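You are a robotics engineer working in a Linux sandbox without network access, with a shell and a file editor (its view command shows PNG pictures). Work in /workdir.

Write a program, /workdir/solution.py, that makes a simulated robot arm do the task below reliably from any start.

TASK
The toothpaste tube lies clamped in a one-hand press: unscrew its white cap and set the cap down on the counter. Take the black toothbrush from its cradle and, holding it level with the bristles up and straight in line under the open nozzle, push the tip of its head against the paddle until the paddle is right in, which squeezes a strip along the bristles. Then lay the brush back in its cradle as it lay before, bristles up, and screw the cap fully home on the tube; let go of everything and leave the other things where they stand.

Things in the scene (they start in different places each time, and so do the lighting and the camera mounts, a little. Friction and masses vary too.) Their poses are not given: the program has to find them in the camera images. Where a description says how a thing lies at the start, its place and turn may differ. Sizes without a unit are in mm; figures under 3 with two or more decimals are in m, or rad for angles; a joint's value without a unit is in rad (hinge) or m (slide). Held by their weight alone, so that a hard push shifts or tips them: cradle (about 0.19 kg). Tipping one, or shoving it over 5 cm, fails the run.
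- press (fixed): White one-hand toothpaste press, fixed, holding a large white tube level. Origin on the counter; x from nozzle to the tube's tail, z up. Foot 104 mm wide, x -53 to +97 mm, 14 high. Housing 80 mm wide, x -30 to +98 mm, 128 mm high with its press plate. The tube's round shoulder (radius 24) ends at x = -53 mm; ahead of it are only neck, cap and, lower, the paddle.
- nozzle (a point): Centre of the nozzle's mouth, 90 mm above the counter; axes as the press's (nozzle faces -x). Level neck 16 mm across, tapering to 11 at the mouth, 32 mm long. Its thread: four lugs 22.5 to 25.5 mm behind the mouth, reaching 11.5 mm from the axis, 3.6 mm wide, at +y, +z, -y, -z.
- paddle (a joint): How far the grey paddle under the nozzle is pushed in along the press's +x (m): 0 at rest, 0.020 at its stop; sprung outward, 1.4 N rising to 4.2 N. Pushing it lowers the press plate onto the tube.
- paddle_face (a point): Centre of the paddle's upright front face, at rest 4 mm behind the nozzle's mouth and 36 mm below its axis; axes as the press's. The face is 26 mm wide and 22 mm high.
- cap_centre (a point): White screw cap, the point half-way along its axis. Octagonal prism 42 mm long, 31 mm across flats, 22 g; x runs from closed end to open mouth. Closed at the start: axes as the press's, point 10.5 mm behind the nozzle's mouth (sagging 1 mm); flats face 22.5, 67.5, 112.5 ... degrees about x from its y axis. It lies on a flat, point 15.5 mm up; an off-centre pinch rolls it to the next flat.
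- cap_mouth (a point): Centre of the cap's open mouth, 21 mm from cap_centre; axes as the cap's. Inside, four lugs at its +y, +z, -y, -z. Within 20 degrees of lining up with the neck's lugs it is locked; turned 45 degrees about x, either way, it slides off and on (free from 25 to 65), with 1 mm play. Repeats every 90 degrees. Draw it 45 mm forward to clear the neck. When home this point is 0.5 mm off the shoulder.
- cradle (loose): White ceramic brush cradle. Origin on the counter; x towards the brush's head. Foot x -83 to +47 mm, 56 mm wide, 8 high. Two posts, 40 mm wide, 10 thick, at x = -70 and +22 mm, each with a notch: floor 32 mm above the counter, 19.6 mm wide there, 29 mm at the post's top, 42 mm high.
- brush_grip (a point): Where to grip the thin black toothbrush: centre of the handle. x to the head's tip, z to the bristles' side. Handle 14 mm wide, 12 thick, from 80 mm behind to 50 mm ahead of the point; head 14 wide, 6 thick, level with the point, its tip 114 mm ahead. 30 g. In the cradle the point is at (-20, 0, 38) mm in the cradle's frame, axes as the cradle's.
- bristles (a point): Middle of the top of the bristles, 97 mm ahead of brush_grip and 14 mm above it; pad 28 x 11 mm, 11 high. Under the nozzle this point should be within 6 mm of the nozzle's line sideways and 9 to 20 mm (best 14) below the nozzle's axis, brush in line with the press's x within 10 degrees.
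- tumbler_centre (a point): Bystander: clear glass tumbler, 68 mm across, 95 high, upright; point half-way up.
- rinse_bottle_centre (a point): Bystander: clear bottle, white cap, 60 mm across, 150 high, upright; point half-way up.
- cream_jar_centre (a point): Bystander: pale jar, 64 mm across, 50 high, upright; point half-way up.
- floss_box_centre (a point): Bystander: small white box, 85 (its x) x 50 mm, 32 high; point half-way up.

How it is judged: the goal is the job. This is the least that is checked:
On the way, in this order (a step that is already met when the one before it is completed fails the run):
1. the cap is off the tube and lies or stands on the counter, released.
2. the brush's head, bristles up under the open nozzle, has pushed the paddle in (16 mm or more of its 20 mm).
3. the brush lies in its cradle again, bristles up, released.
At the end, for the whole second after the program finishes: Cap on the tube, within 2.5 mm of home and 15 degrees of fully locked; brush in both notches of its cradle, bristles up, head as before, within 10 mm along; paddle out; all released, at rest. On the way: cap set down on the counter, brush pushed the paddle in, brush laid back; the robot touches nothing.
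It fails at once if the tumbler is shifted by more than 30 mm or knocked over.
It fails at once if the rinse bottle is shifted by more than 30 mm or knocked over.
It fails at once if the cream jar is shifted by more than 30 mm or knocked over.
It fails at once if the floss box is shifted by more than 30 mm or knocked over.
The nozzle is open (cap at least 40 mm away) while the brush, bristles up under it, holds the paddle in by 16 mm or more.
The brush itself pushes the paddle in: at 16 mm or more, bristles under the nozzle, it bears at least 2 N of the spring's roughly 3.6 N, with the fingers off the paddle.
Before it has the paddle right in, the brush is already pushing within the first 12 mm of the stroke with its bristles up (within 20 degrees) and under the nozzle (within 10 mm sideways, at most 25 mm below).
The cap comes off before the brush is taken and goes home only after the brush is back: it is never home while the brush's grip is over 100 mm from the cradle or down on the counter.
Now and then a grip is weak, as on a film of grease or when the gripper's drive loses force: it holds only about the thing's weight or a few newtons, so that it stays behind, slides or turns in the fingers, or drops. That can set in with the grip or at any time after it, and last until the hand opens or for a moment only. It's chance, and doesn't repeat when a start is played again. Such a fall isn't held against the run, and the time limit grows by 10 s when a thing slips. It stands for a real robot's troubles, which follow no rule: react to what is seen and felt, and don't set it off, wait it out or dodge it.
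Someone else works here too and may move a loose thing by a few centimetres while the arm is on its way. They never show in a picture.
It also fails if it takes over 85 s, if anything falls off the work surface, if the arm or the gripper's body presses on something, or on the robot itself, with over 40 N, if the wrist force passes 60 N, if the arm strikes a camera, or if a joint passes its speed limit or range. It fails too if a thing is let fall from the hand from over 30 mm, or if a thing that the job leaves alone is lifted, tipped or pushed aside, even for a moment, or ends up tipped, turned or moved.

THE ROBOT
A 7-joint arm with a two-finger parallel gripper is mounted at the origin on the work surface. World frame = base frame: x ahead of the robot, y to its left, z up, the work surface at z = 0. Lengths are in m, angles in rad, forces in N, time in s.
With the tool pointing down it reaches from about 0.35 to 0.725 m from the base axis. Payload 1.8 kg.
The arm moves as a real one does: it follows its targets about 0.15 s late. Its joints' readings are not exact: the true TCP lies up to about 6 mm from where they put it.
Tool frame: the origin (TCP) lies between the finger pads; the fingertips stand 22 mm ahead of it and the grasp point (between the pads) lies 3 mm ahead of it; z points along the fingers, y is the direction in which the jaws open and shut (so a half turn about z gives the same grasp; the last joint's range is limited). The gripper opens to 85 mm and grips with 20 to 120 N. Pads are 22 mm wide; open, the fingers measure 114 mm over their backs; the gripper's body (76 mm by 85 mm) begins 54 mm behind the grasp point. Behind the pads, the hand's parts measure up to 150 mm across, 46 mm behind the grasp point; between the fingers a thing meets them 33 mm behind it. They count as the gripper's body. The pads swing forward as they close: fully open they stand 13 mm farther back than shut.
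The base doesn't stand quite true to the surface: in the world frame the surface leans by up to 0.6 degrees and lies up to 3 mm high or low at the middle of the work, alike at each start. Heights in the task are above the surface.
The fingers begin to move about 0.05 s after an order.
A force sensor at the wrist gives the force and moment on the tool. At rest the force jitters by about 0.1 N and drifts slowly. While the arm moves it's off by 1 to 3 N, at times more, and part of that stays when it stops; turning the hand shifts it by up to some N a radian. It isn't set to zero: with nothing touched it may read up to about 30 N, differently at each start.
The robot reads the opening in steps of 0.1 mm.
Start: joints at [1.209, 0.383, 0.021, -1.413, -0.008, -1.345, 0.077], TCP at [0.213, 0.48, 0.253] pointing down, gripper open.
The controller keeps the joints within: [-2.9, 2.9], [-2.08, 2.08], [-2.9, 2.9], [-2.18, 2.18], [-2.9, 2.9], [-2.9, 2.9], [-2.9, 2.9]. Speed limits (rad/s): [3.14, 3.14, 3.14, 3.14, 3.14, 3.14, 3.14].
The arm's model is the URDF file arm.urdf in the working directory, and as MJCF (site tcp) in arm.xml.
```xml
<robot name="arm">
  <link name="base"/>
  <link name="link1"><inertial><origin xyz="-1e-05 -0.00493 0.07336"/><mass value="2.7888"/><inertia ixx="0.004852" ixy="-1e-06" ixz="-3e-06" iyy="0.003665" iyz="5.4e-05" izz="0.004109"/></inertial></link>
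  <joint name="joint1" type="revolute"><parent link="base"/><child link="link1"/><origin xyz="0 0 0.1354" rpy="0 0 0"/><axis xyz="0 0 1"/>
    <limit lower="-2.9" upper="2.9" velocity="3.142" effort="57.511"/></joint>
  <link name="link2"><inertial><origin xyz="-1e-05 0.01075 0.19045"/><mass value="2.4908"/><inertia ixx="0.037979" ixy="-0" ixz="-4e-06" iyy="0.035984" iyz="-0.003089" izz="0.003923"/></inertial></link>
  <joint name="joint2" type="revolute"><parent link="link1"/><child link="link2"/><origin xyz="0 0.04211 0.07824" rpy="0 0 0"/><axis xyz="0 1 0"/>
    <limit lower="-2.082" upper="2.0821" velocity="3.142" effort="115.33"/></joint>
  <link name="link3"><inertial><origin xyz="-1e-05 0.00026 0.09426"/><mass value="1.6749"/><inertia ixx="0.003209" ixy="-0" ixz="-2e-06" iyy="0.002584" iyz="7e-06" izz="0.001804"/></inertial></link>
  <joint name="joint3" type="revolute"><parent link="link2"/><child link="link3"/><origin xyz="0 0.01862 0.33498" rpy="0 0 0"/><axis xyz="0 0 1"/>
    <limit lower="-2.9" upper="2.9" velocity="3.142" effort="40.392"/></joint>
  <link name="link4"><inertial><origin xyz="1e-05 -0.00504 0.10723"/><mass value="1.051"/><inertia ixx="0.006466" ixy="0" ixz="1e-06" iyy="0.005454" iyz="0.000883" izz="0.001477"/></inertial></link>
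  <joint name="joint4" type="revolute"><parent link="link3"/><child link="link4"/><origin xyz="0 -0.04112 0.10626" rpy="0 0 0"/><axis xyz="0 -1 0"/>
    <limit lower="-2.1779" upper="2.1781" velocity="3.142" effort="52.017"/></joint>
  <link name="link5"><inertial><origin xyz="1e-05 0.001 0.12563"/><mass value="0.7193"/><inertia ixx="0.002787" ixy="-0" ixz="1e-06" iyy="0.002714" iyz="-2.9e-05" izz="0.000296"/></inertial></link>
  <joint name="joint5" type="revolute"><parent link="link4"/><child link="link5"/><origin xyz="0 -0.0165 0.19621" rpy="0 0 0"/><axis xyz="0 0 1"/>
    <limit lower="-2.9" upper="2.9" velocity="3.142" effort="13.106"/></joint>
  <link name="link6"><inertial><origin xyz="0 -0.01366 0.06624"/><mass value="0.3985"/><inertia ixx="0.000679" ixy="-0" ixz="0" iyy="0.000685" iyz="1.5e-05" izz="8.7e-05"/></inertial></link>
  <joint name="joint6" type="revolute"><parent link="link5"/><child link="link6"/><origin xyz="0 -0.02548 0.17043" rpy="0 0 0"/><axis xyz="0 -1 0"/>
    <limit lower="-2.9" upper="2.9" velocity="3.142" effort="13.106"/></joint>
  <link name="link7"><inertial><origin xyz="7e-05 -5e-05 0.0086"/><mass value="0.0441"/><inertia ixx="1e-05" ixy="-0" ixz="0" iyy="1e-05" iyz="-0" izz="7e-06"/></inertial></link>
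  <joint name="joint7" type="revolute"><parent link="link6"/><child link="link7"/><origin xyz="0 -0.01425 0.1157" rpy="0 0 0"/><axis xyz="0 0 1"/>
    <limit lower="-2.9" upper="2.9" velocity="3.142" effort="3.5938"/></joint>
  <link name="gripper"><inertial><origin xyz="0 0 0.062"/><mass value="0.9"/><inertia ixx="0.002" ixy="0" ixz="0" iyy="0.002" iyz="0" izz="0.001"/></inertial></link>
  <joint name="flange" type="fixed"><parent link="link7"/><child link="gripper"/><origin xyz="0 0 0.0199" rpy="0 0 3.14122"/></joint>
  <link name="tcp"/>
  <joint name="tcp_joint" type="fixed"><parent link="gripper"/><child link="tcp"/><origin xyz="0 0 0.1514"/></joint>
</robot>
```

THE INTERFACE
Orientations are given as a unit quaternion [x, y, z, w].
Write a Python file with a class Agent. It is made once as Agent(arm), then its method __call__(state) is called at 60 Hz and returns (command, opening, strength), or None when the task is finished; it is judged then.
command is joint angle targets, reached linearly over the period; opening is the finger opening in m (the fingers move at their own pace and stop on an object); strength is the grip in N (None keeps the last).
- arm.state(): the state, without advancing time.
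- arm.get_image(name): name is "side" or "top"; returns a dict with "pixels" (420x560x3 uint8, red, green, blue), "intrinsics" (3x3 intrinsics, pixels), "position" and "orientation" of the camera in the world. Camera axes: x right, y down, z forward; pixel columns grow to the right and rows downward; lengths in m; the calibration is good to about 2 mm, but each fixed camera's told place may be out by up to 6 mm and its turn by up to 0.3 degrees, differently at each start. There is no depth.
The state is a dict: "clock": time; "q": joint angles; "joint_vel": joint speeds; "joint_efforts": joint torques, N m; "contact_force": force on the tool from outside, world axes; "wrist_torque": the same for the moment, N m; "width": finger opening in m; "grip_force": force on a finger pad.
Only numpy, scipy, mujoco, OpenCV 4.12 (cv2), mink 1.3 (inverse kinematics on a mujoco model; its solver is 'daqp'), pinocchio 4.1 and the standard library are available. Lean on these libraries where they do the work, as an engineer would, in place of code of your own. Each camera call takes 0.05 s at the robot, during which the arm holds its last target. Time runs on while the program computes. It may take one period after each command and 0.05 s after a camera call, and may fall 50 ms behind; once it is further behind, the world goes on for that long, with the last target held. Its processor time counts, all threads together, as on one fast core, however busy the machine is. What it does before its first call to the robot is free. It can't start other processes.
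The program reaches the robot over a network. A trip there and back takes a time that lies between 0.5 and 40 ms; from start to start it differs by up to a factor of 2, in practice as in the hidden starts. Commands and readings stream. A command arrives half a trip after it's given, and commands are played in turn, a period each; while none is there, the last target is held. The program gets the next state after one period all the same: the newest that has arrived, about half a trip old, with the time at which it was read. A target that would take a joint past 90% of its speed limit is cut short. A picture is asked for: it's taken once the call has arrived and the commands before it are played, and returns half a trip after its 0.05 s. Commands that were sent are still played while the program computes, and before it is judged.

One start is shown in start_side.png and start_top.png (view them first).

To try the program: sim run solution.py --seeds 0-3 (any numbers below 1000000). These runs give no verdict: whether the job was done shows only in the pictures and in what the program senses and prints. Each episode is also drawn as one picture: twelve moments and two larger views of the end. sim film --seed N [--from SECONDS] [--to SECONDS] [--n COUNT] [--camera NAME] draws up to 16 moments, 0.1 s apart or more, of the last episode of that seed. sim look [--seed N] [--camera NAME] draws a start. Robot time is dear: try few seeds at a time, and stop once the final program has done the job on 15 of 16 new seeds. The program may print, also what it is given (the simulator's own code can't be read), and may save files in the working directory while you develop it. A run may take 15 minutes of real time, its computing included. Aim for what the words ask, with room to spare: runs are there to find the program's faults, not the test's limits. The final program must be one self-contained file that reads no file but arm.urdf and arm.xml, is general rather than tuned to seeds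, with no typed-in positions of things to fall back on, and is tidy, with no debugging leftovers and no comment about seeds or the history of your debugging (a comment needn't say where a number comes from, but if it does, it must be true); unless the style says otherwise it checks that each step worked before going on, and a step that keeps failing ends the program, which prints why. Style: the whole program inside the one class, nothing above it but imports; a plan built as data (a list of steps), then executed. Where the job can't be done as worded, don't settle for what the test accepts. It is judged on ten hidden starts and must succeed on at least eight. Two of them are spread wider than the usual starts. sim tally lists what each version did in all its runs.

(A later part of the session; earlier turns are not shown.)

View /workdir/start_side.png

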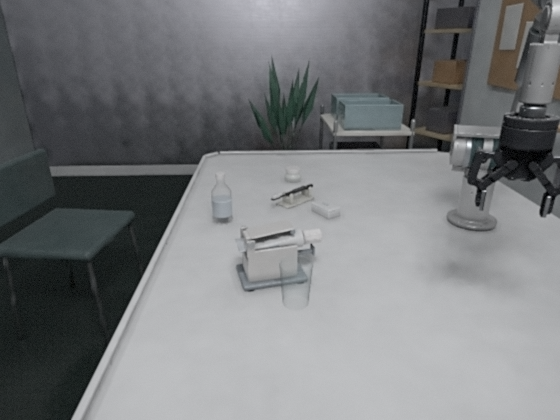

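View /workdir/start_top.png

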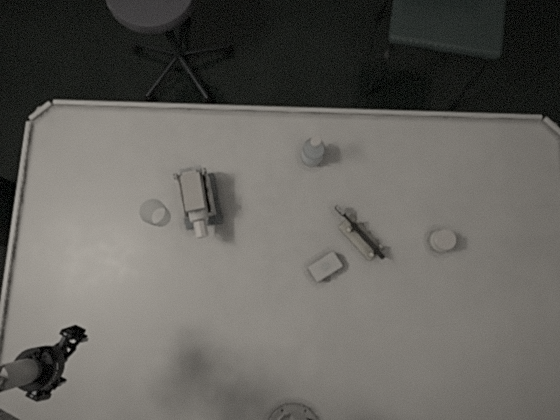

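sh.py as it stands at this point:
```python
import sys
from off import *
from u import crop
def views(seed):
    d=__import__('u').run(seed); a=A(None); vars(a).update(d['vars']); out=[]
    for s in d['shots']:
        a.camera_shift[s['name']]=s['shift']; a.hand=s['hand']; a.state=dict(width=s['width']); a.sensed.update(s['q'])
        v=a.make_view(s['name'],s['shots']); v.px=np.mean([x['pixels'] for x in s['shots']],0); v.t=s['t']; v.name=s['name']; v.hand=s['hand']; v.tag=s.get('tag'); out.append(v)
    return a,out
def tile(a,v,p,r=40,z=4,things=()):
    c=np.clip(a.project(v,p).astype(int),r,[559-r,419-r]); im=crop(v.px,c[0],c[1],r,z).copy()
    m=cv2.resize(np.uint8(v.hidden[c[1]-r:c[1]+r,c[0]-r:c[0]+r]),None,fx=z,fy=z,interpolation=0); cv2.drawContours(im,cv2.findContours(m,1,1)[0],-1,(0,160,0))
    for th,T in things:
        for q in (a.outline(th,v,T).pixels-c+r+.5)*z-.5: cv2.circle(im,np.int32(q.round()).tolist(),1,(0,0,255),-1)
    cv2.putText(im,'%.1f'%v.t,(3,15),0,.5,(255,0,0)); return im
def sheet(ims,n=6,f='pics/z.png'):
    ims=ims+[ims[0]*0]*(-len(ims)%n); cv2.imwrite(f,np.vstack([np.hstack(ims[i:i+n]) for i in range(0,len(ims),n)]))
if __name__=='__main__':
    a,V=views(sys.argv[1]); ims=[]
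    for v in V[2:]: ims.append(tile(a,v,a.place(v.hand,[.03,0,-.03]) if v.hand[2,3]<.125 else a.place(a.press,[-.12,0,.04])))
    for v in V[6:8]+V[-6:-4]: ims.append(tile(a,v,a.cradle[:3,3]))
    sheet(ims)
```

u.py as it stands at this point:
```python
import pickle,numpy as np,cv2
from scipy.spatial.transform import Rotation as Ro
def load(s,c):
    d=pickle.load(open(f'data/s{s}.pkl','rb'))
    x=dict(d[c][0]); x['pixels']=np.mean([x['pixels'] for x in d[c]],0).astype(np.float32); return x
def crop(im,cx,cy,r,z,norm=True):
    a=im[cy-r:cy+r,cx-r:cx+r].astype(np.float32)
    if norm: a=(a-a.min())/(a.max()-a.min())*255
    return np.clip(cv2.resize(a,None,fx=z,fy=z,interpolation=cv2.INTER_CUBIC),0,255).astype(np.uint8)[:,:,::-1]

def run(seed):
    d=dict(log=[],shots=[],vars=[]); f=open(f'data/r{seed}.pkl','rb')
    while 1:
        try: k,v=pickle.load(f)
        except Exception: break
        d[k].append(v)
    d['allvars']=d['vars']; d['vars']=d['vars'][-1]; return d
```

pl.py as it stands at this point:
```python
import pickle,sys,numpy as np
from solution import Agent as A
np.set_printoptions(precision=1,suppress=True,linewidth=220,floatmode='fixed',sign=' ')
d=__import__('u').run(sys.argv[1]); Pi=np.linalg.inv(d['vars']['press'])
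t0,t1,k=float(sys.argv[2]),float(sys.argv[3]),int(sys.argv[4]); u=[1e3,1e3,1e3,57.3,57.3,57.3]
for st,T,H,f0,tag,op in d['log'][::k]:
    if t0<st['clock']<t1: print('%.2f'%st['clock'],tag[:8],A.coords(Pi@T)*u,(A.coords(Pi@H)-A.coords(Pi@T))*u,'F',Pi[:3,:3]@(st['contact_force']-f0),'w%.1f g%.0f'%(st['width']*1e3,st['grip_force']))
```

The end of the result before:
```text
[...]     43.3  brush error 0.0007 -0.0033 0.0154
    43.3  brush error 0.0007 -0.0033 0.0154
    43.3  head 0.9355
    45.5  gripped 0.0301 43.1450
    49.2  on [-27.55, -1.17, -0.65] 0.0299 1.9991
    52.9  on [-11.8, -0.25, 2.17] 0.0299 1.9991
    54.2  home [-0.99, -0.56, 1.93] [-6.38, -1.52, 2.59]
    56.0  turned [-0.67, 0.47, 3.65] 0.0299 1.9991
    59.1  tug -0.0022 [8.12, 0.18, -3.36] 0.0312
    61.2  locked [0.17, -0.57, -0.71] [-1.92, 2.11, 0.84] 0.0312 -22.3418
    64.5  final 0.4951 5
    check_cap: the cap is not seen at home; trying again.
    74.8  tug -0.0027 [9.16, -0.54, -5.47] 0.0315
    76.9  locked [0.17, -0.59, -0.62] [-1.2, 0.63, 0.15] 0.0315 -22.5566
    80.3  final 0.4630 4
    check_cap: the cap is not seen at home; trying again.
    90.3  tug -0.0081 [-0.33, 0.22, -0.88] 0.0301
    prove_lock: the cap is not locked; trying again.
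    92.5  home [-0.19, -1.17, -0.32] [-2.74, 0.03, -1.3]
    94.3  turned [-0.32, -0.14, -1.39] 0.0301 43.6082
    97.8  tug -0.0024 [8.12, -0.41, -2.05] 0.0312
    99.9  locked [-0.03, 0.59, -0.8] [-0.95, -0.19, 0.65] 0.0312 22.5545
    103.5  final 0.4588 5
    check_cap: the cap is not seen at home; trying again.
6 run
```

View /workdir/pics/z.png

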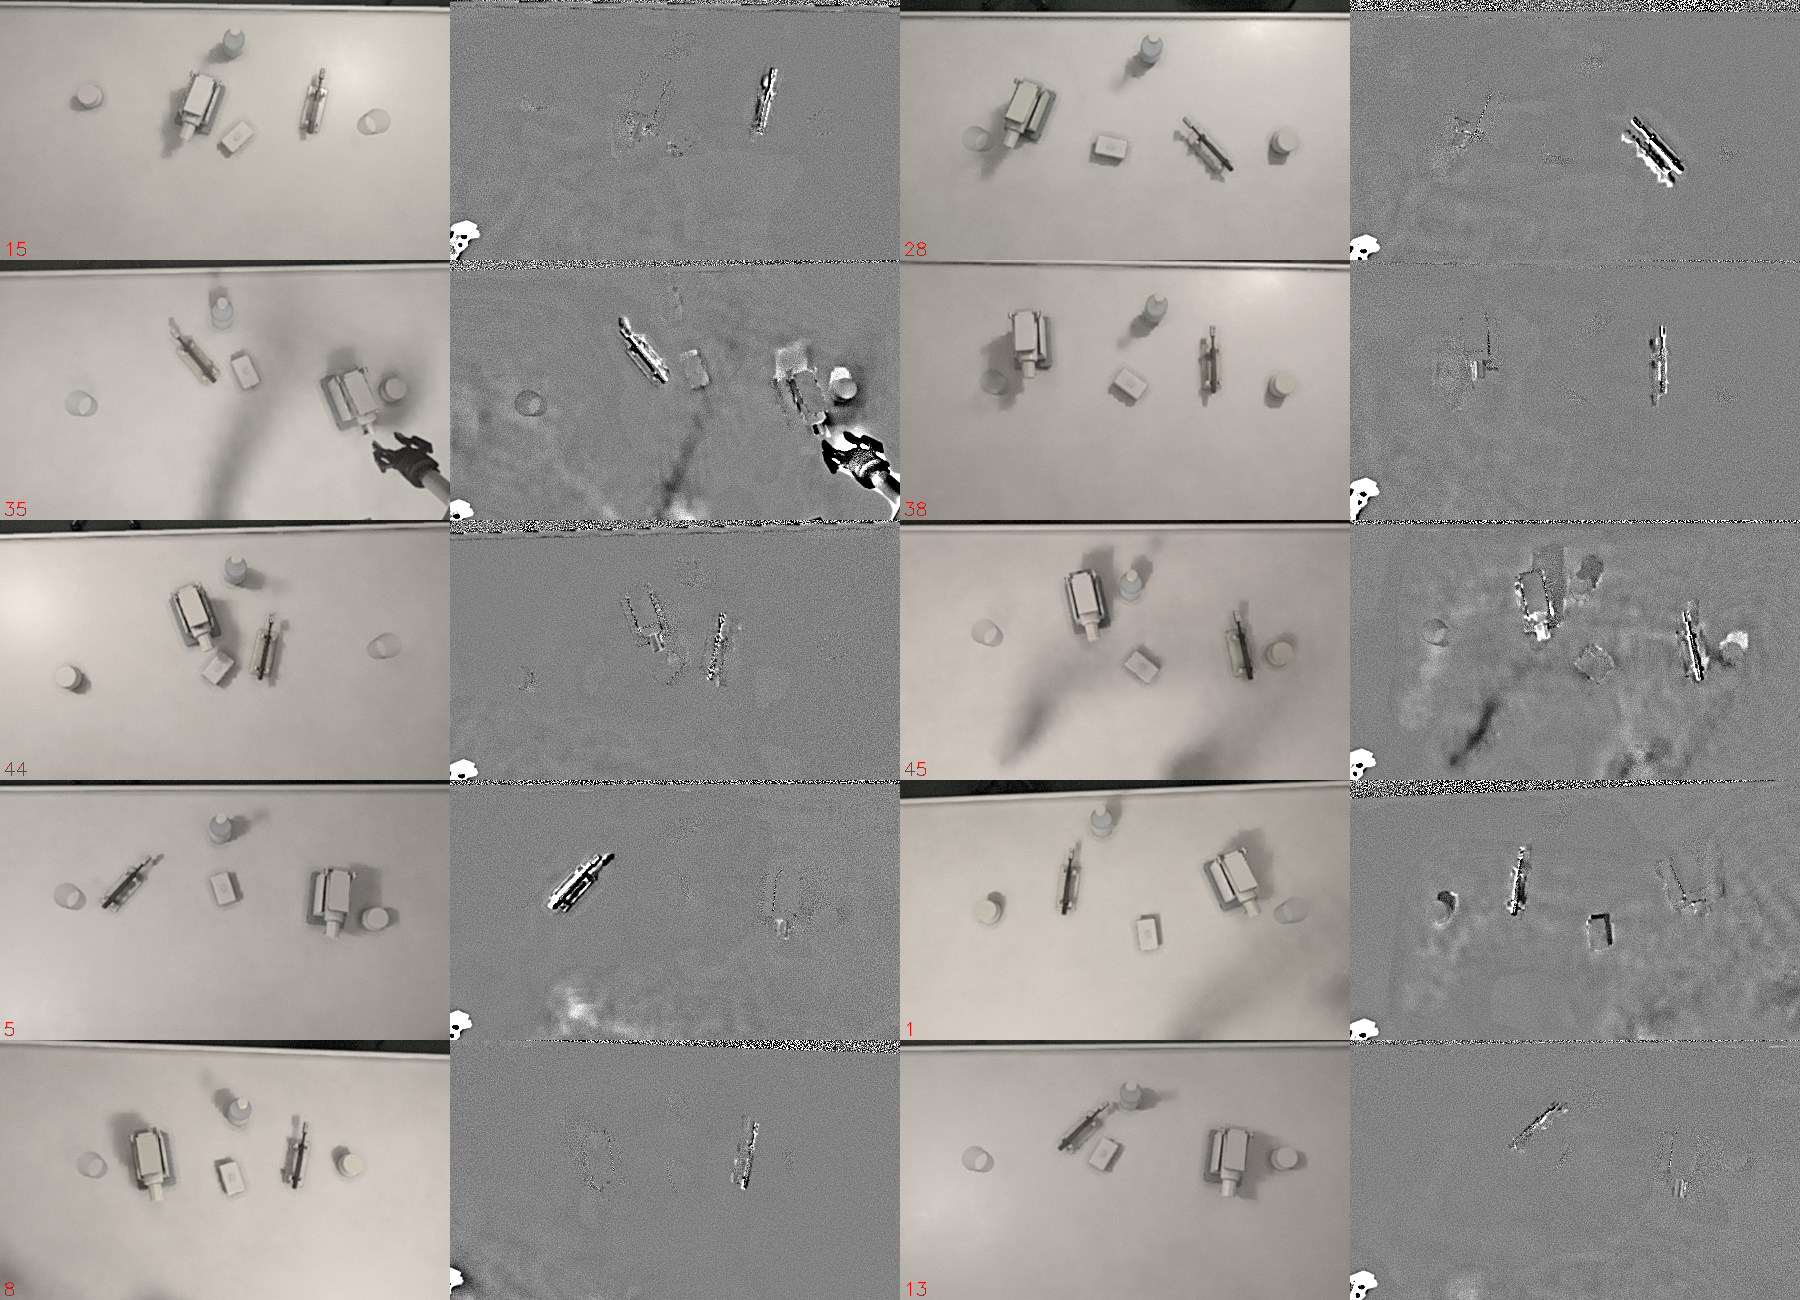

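```bash
cd /workdir; cat > c4.py <<'E'
from sh import *
from u import run
import copy
ang=[]
for s in(1,3,4,5,6,7,8,9,10,11,12,13,14,15,28,35,38,44,45):
    a,V=views(s); sh=a.camera_shift['top']; p=a.place(a.press,[-.07,0,0]); r=np.hypot(*p[:2]); th=(p[0]*sh[1]-p[1]*sh[0])/r/r; ang.append(th)
    print(s,'ang %.2f rad %.1f'%(th*57.3,p[:2]@sh[:2]/r*1e3),end=' | ')
    top,side=[v for v in V if v.tag=='find_cap'][:2]
    d=copy.copy(top); d.slope=top.slope-V[0].slope*~top.hidden[...,None]
    ds=copy.copy(side); ds.slope=side.slope-V[1].slope*~side.hidden[...,None]
    a.shapes['cs']=a.make_shape([(a.prism(-21,21,16.8,phase=np.pi/8),1,0)])
    G=[a.park@a.pose(x,y,.0155,yaw) for x in(-.12,0,.12) for y in(-.12,0,.12) for yaw in np.radians(np.arange(-84,90,12))]
    H=a.search('cap',[d],G,.06,.003,2)
    tr=[q for _,q in H if np.linalg.norm(q[:2,3]-a.park[:2,3])<.02][0]; fs=[q for _,q in H if np.linalg.norm(q[:2,3]-a.park[:2,3])>.045][:12]
    def sc(q): return (a.fit('cap',[d],q,[0],[0],None,[0])[0],a.fit('cap',[top],q,[0],[0])[0],a.fit('cs',[ds],q,[0],[0])[0])
    print('true',fmt(a,sc(tr)),'false',fmt(a,max(map(sc,fs),key=lambda x:min(x[:2]))))
print(np.mean(ang)*57.3,np.std(ang)*57.3)
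a,V=views(1); ims=[tile(a,v,np.array([.48,-.03,0]),20,8) for v in(V[0],V[-2])]
a,V=views(35); ims+=[tile(a,v,a.park[:3,3],20,8) for v in V if v.tag=='find_cap'][:2]
a,V=views(45); ims+=[tile(a,v,a.place(a.press,[-.08,0,.09]),20,8) for v in (V[0],V[1],V[-2],V[-1])]
sheet(ims,4)
E
OMP_NUM_THREADS=1 python c4.py; python pl.py 45 47.5 53 12
```

View /workdir/pics/z.png

```text
1 ang -0.81 rad 9.7 | true (0.531 0.526 0.539) false (0.269 0.186 0.083)
3 ang -0.27 rad -3.1 | true (0.573 0.553 0.446) false (0.415 0.223 0.000)
4 ang -0.80 rad 1.1 | true (0.564 0.556 0.482) false (0.373 0.481 0.329)
5 ang -0.55 rad 1.9 | true (0.539 0.546 0.315) false (0.326 0.418 0.000)
6 ang -0.56 rad 0.6 | true (0.391 0.404 0.463) false (0.370 0.296 0.201)
7 ang -0.59 rad -2.1 | true (0.537 0.519 0.394) false (0.359 0.284 0.100)
8 ang 0.02 rad 1.6 | true (0.575 0.565 0.510) false (0.417 0.414 0.042)
9 ang -1.04 rad -5.1 | true (0.476 0.481 0.522) false (0.366 0.294 0.000)
10 ang -0.72 rad -1.2 | true (0.491 0.489 0.386) false (0.290 0.313 0.102)
11 ang -0.84 rad 4.0 | true (0.574 0.572 0.399) false (0.327 0.231 0.275)
12 ang -1.05 rad 3.7 | true (0.496 0.496 0.639) false (0.353 0.445 0.177)
13 ang -1.32 rad -5.4 | true (0.530 0.531 0.385) false (0.313 0.126 0.322)
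14 ang -1.10 rad 2.5 | true (0.559 0.563 0.583) false (0.300 0.326 0.158)
15 ang -0.80 rad -0.9 | true (0.513 0.509 0.544) false (0.334 0.338 0.190)
28 ang -1.13 rad -1.2 | true (0.540 0.544 0.447) false (0.371 0.369 0.079)
35 ang -0.63 rad -2.8 | true (0.278 0.275 0.537) false (0.382 0.260 0.559)
38 ang -0.51 rad -6.3 | true (0.474 0.460 0.510) false (0.383 0.210 0.159)
44 ang -0.49 rad -3.7 | true (0.527 0.523 0.454) false (0.459 0.451 0.218)
45 ang 0.07 rad -6.5 | true (0.486 0.482 0.488) false (0.367 0.375 0.113)
-0.6908411353732546 0.3594391315886665
47.53 put_cap_ [-119.2   -3.8   99.1   -0.1    0.0   22.5] [-3.3  0.8  0.0  0.1 -0.0  0.0] F [-0.1 -0.3 -0.3] w29.9 g46
47.73 put_cap_ [-115.2   -3.8   99.1   -0.1    0.0   22.5] [-3.3  0.7  0.0  0.0 -0.0  0.1] F [ 0.1 -0.0 -0.2] w29.9 g46
47.93 put_cap_ [-111.2   -3.8   99.0   -0.1    0.0   22.5] [-3.3  0.5  0.0 -0.0 -0.0  0.1] F [ 0.7 -0.4 -0.6] w29.9 g46
48.13 put_cap_ [-107.2   -3.8   99.0   -0.0    0.0   22.5] [-3.4  0.1  0.0 -0.0  0.0  0.0] F [ 0.5  0.1 -0.2] w29.9 g46
48.33 put_cap_ [-103.3   -3.7   99.2   -0.1   -0.2   22.5] [-5.2 -1.2 -0.6 -0.3  0.7 -0.2] F [-2.0 -0.8  0.7] w29.9 g47
48.53 put_cap_ [-103.5   -3.6   99.7   -0.1   -0.3   22.5] [-3.4 -2.0 -0.6  0.4  0.5 -0.1] F [-8.0 -0.5  4.9] w29.9 g47
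48.73 put_cap_ [-105.5   -4.0  100.1   -0.2   -0.2   22.5] [-1.2 -1.6 -0.9  0.4  0.4 -0.1] F [-7.7 -0.1  4.4] w29.9 g47
48.93 put_cap_ [-107.4   -4.1  100.5   -0.2   -0.1   22.5] [ 0.6 -1.5 -1.3  0.5  0.3 -0.0] F [-6.1 -0.5  4.0] w29.9 g47
49.13 put_cap_ [-107.5   -3.9  101.1   -0.3   -0.2   22.5] [ 0.5 -1.5 -1.7  0.3  0.3 -0.0] F [-3.3 -0.2  1.9] w29.9 g47
49.33  on [-107.1   -5.1   99.8   -0.2   -0.1   22.5] [ 0.5 -0.1  0.7 -0.2 -0.2 -0.0] F [-1.6 -0.6  0.6] w29.9 g47
49.53  on [-107.1   -5.4   99.5   -0.1   -0.0   22.5] [ 2.3  0.4  1.3 -0.4 -0.5  0.1] F [ 1.5 -0.5  2.7] w29.9 g47
49.73  on [-110.3   -5.4   99.6   -0.0    0.0   22.5] [ 3.6  0.1  1.0 -0.2 -0.3 -0.0] F [ 0.2  0.3  0.2] w29.9 g47
49.93  on [-115.3   -5.4   99.6   -0.0    0.1   22.5] [ 4.3  1.2 -1.2 -0.0  0.2 -0.0] F [ 0.1  0.2 -1.0] w29.9 g46
50.13  on [-120.3   -5.4   99.5   -0.1   -0.0   22.5] [ 4.5  2.0 -0.7  0.1  0.2  0.0] F [ 0.5  0.7 -0.3] w29.9 g46
50.33  on [-125.3   -5.6   99.5   -0.1   -0.1   22.5] [ 4.2 -0.0 -0.2 -0.0  0.1 -0.0] F [-0.0 -0.4 -0.6] w29.9 g46
50.53  on [-122.5   -4.1  101.5   -0.0   -0.0   22.5] [-2.5 -1.7 -1.8 -0.1 -0.0 -0.0] F [ 0.0 -0.3 -0.1] w29.9 g46
50.73  on [-121.5   -3.6  102.1    0.0    0.0   22.5] [-2.4 -0.9 -0.7 -0.2  0.0  0.1] F [ 0.4 -0.4 -0.6] w29.9 g46
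50.93  on [-121.5   -3.6  102.1    0.0    0.0   22.5] [-0.5 -0.5  0.8 -0.1 -0.1 -0.0] F [-0.1 -0.6 -0.4] w29.9 g46
51.13  on [-121.5   -3.6  102.1    0.0    0.0   22.5] [-0.0 -0.2  0.9 -0.0 -0.1 -0.0] F [ 0.2 -0.2 -0.6] w29.9 g46
51.33  on [-119.2   -3.6  102.1    0.0    0.0   22.5] [-2.3  0.0  0.3  0.0 -0.0 -0.0] F [ 0.1 -0.1  0.3] w29.9 g46
51.53  on [-115.2   -3.7  102.1   -0.0    0.0   22.5] [-3.4  0.1  0.1  0.0 -0.0  0.0] F [ 0.4 -0.2  0.5] w29.9 g46
51.73  on [-111.2   -3.7  102.1   -0.0    0.0   22.5] [-3.4  0.0 -0.0  0.0  0.0  0.0] F [ 0.4 -0.1 -0.2] w29.9 g46
51.93  on [-107.2   -3.7  102.1   -0.0    0.0   22.5] [-3.4  0.0 -0.0  0.0  0.0  0.0] F [ 0.3  0.0  0.6] w29.9 g46
52.13  on [-103.2   -3.6  102.2   -0.0   -0.0   22.5] [-3.8 -0.5 -0.2  0.1  0.1 -0.1] F [-0.6  0.5  1.0] w29.9 g47
52.33  on [-99.2  -3.6 102.2   0.1  -0.1  22.5] [-3.5 -0.9 -0.1 -0.5  0.1  0.0] F [-0.0 -0.0  0.5] w29.9 g47
52.53  on [-95.2  -3.7 102.3   0.2  -0.1  22.5] [-3.5 -0.7 -0.0 -0.2  0.1 -0.0] F [-0.4 -0.3  1.0] w29.9 g47
52.73  on [-91.2  -3.7 102.3   0.2  -0.1  22.5] [-3.5 -0.9 -0.1 -0.1 -0.0 -0.0] F [ 0.5 -0.5  1.2] w29.9 g47
52.93 lock_cap [-87.6  -3.6 102.5   0.1  -0.1  22.5] [-3.1 -0.8 -0.1 -0.0 -0.0  0.0] F [-0.4 -0.1  1.1] w29.9 g47
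```

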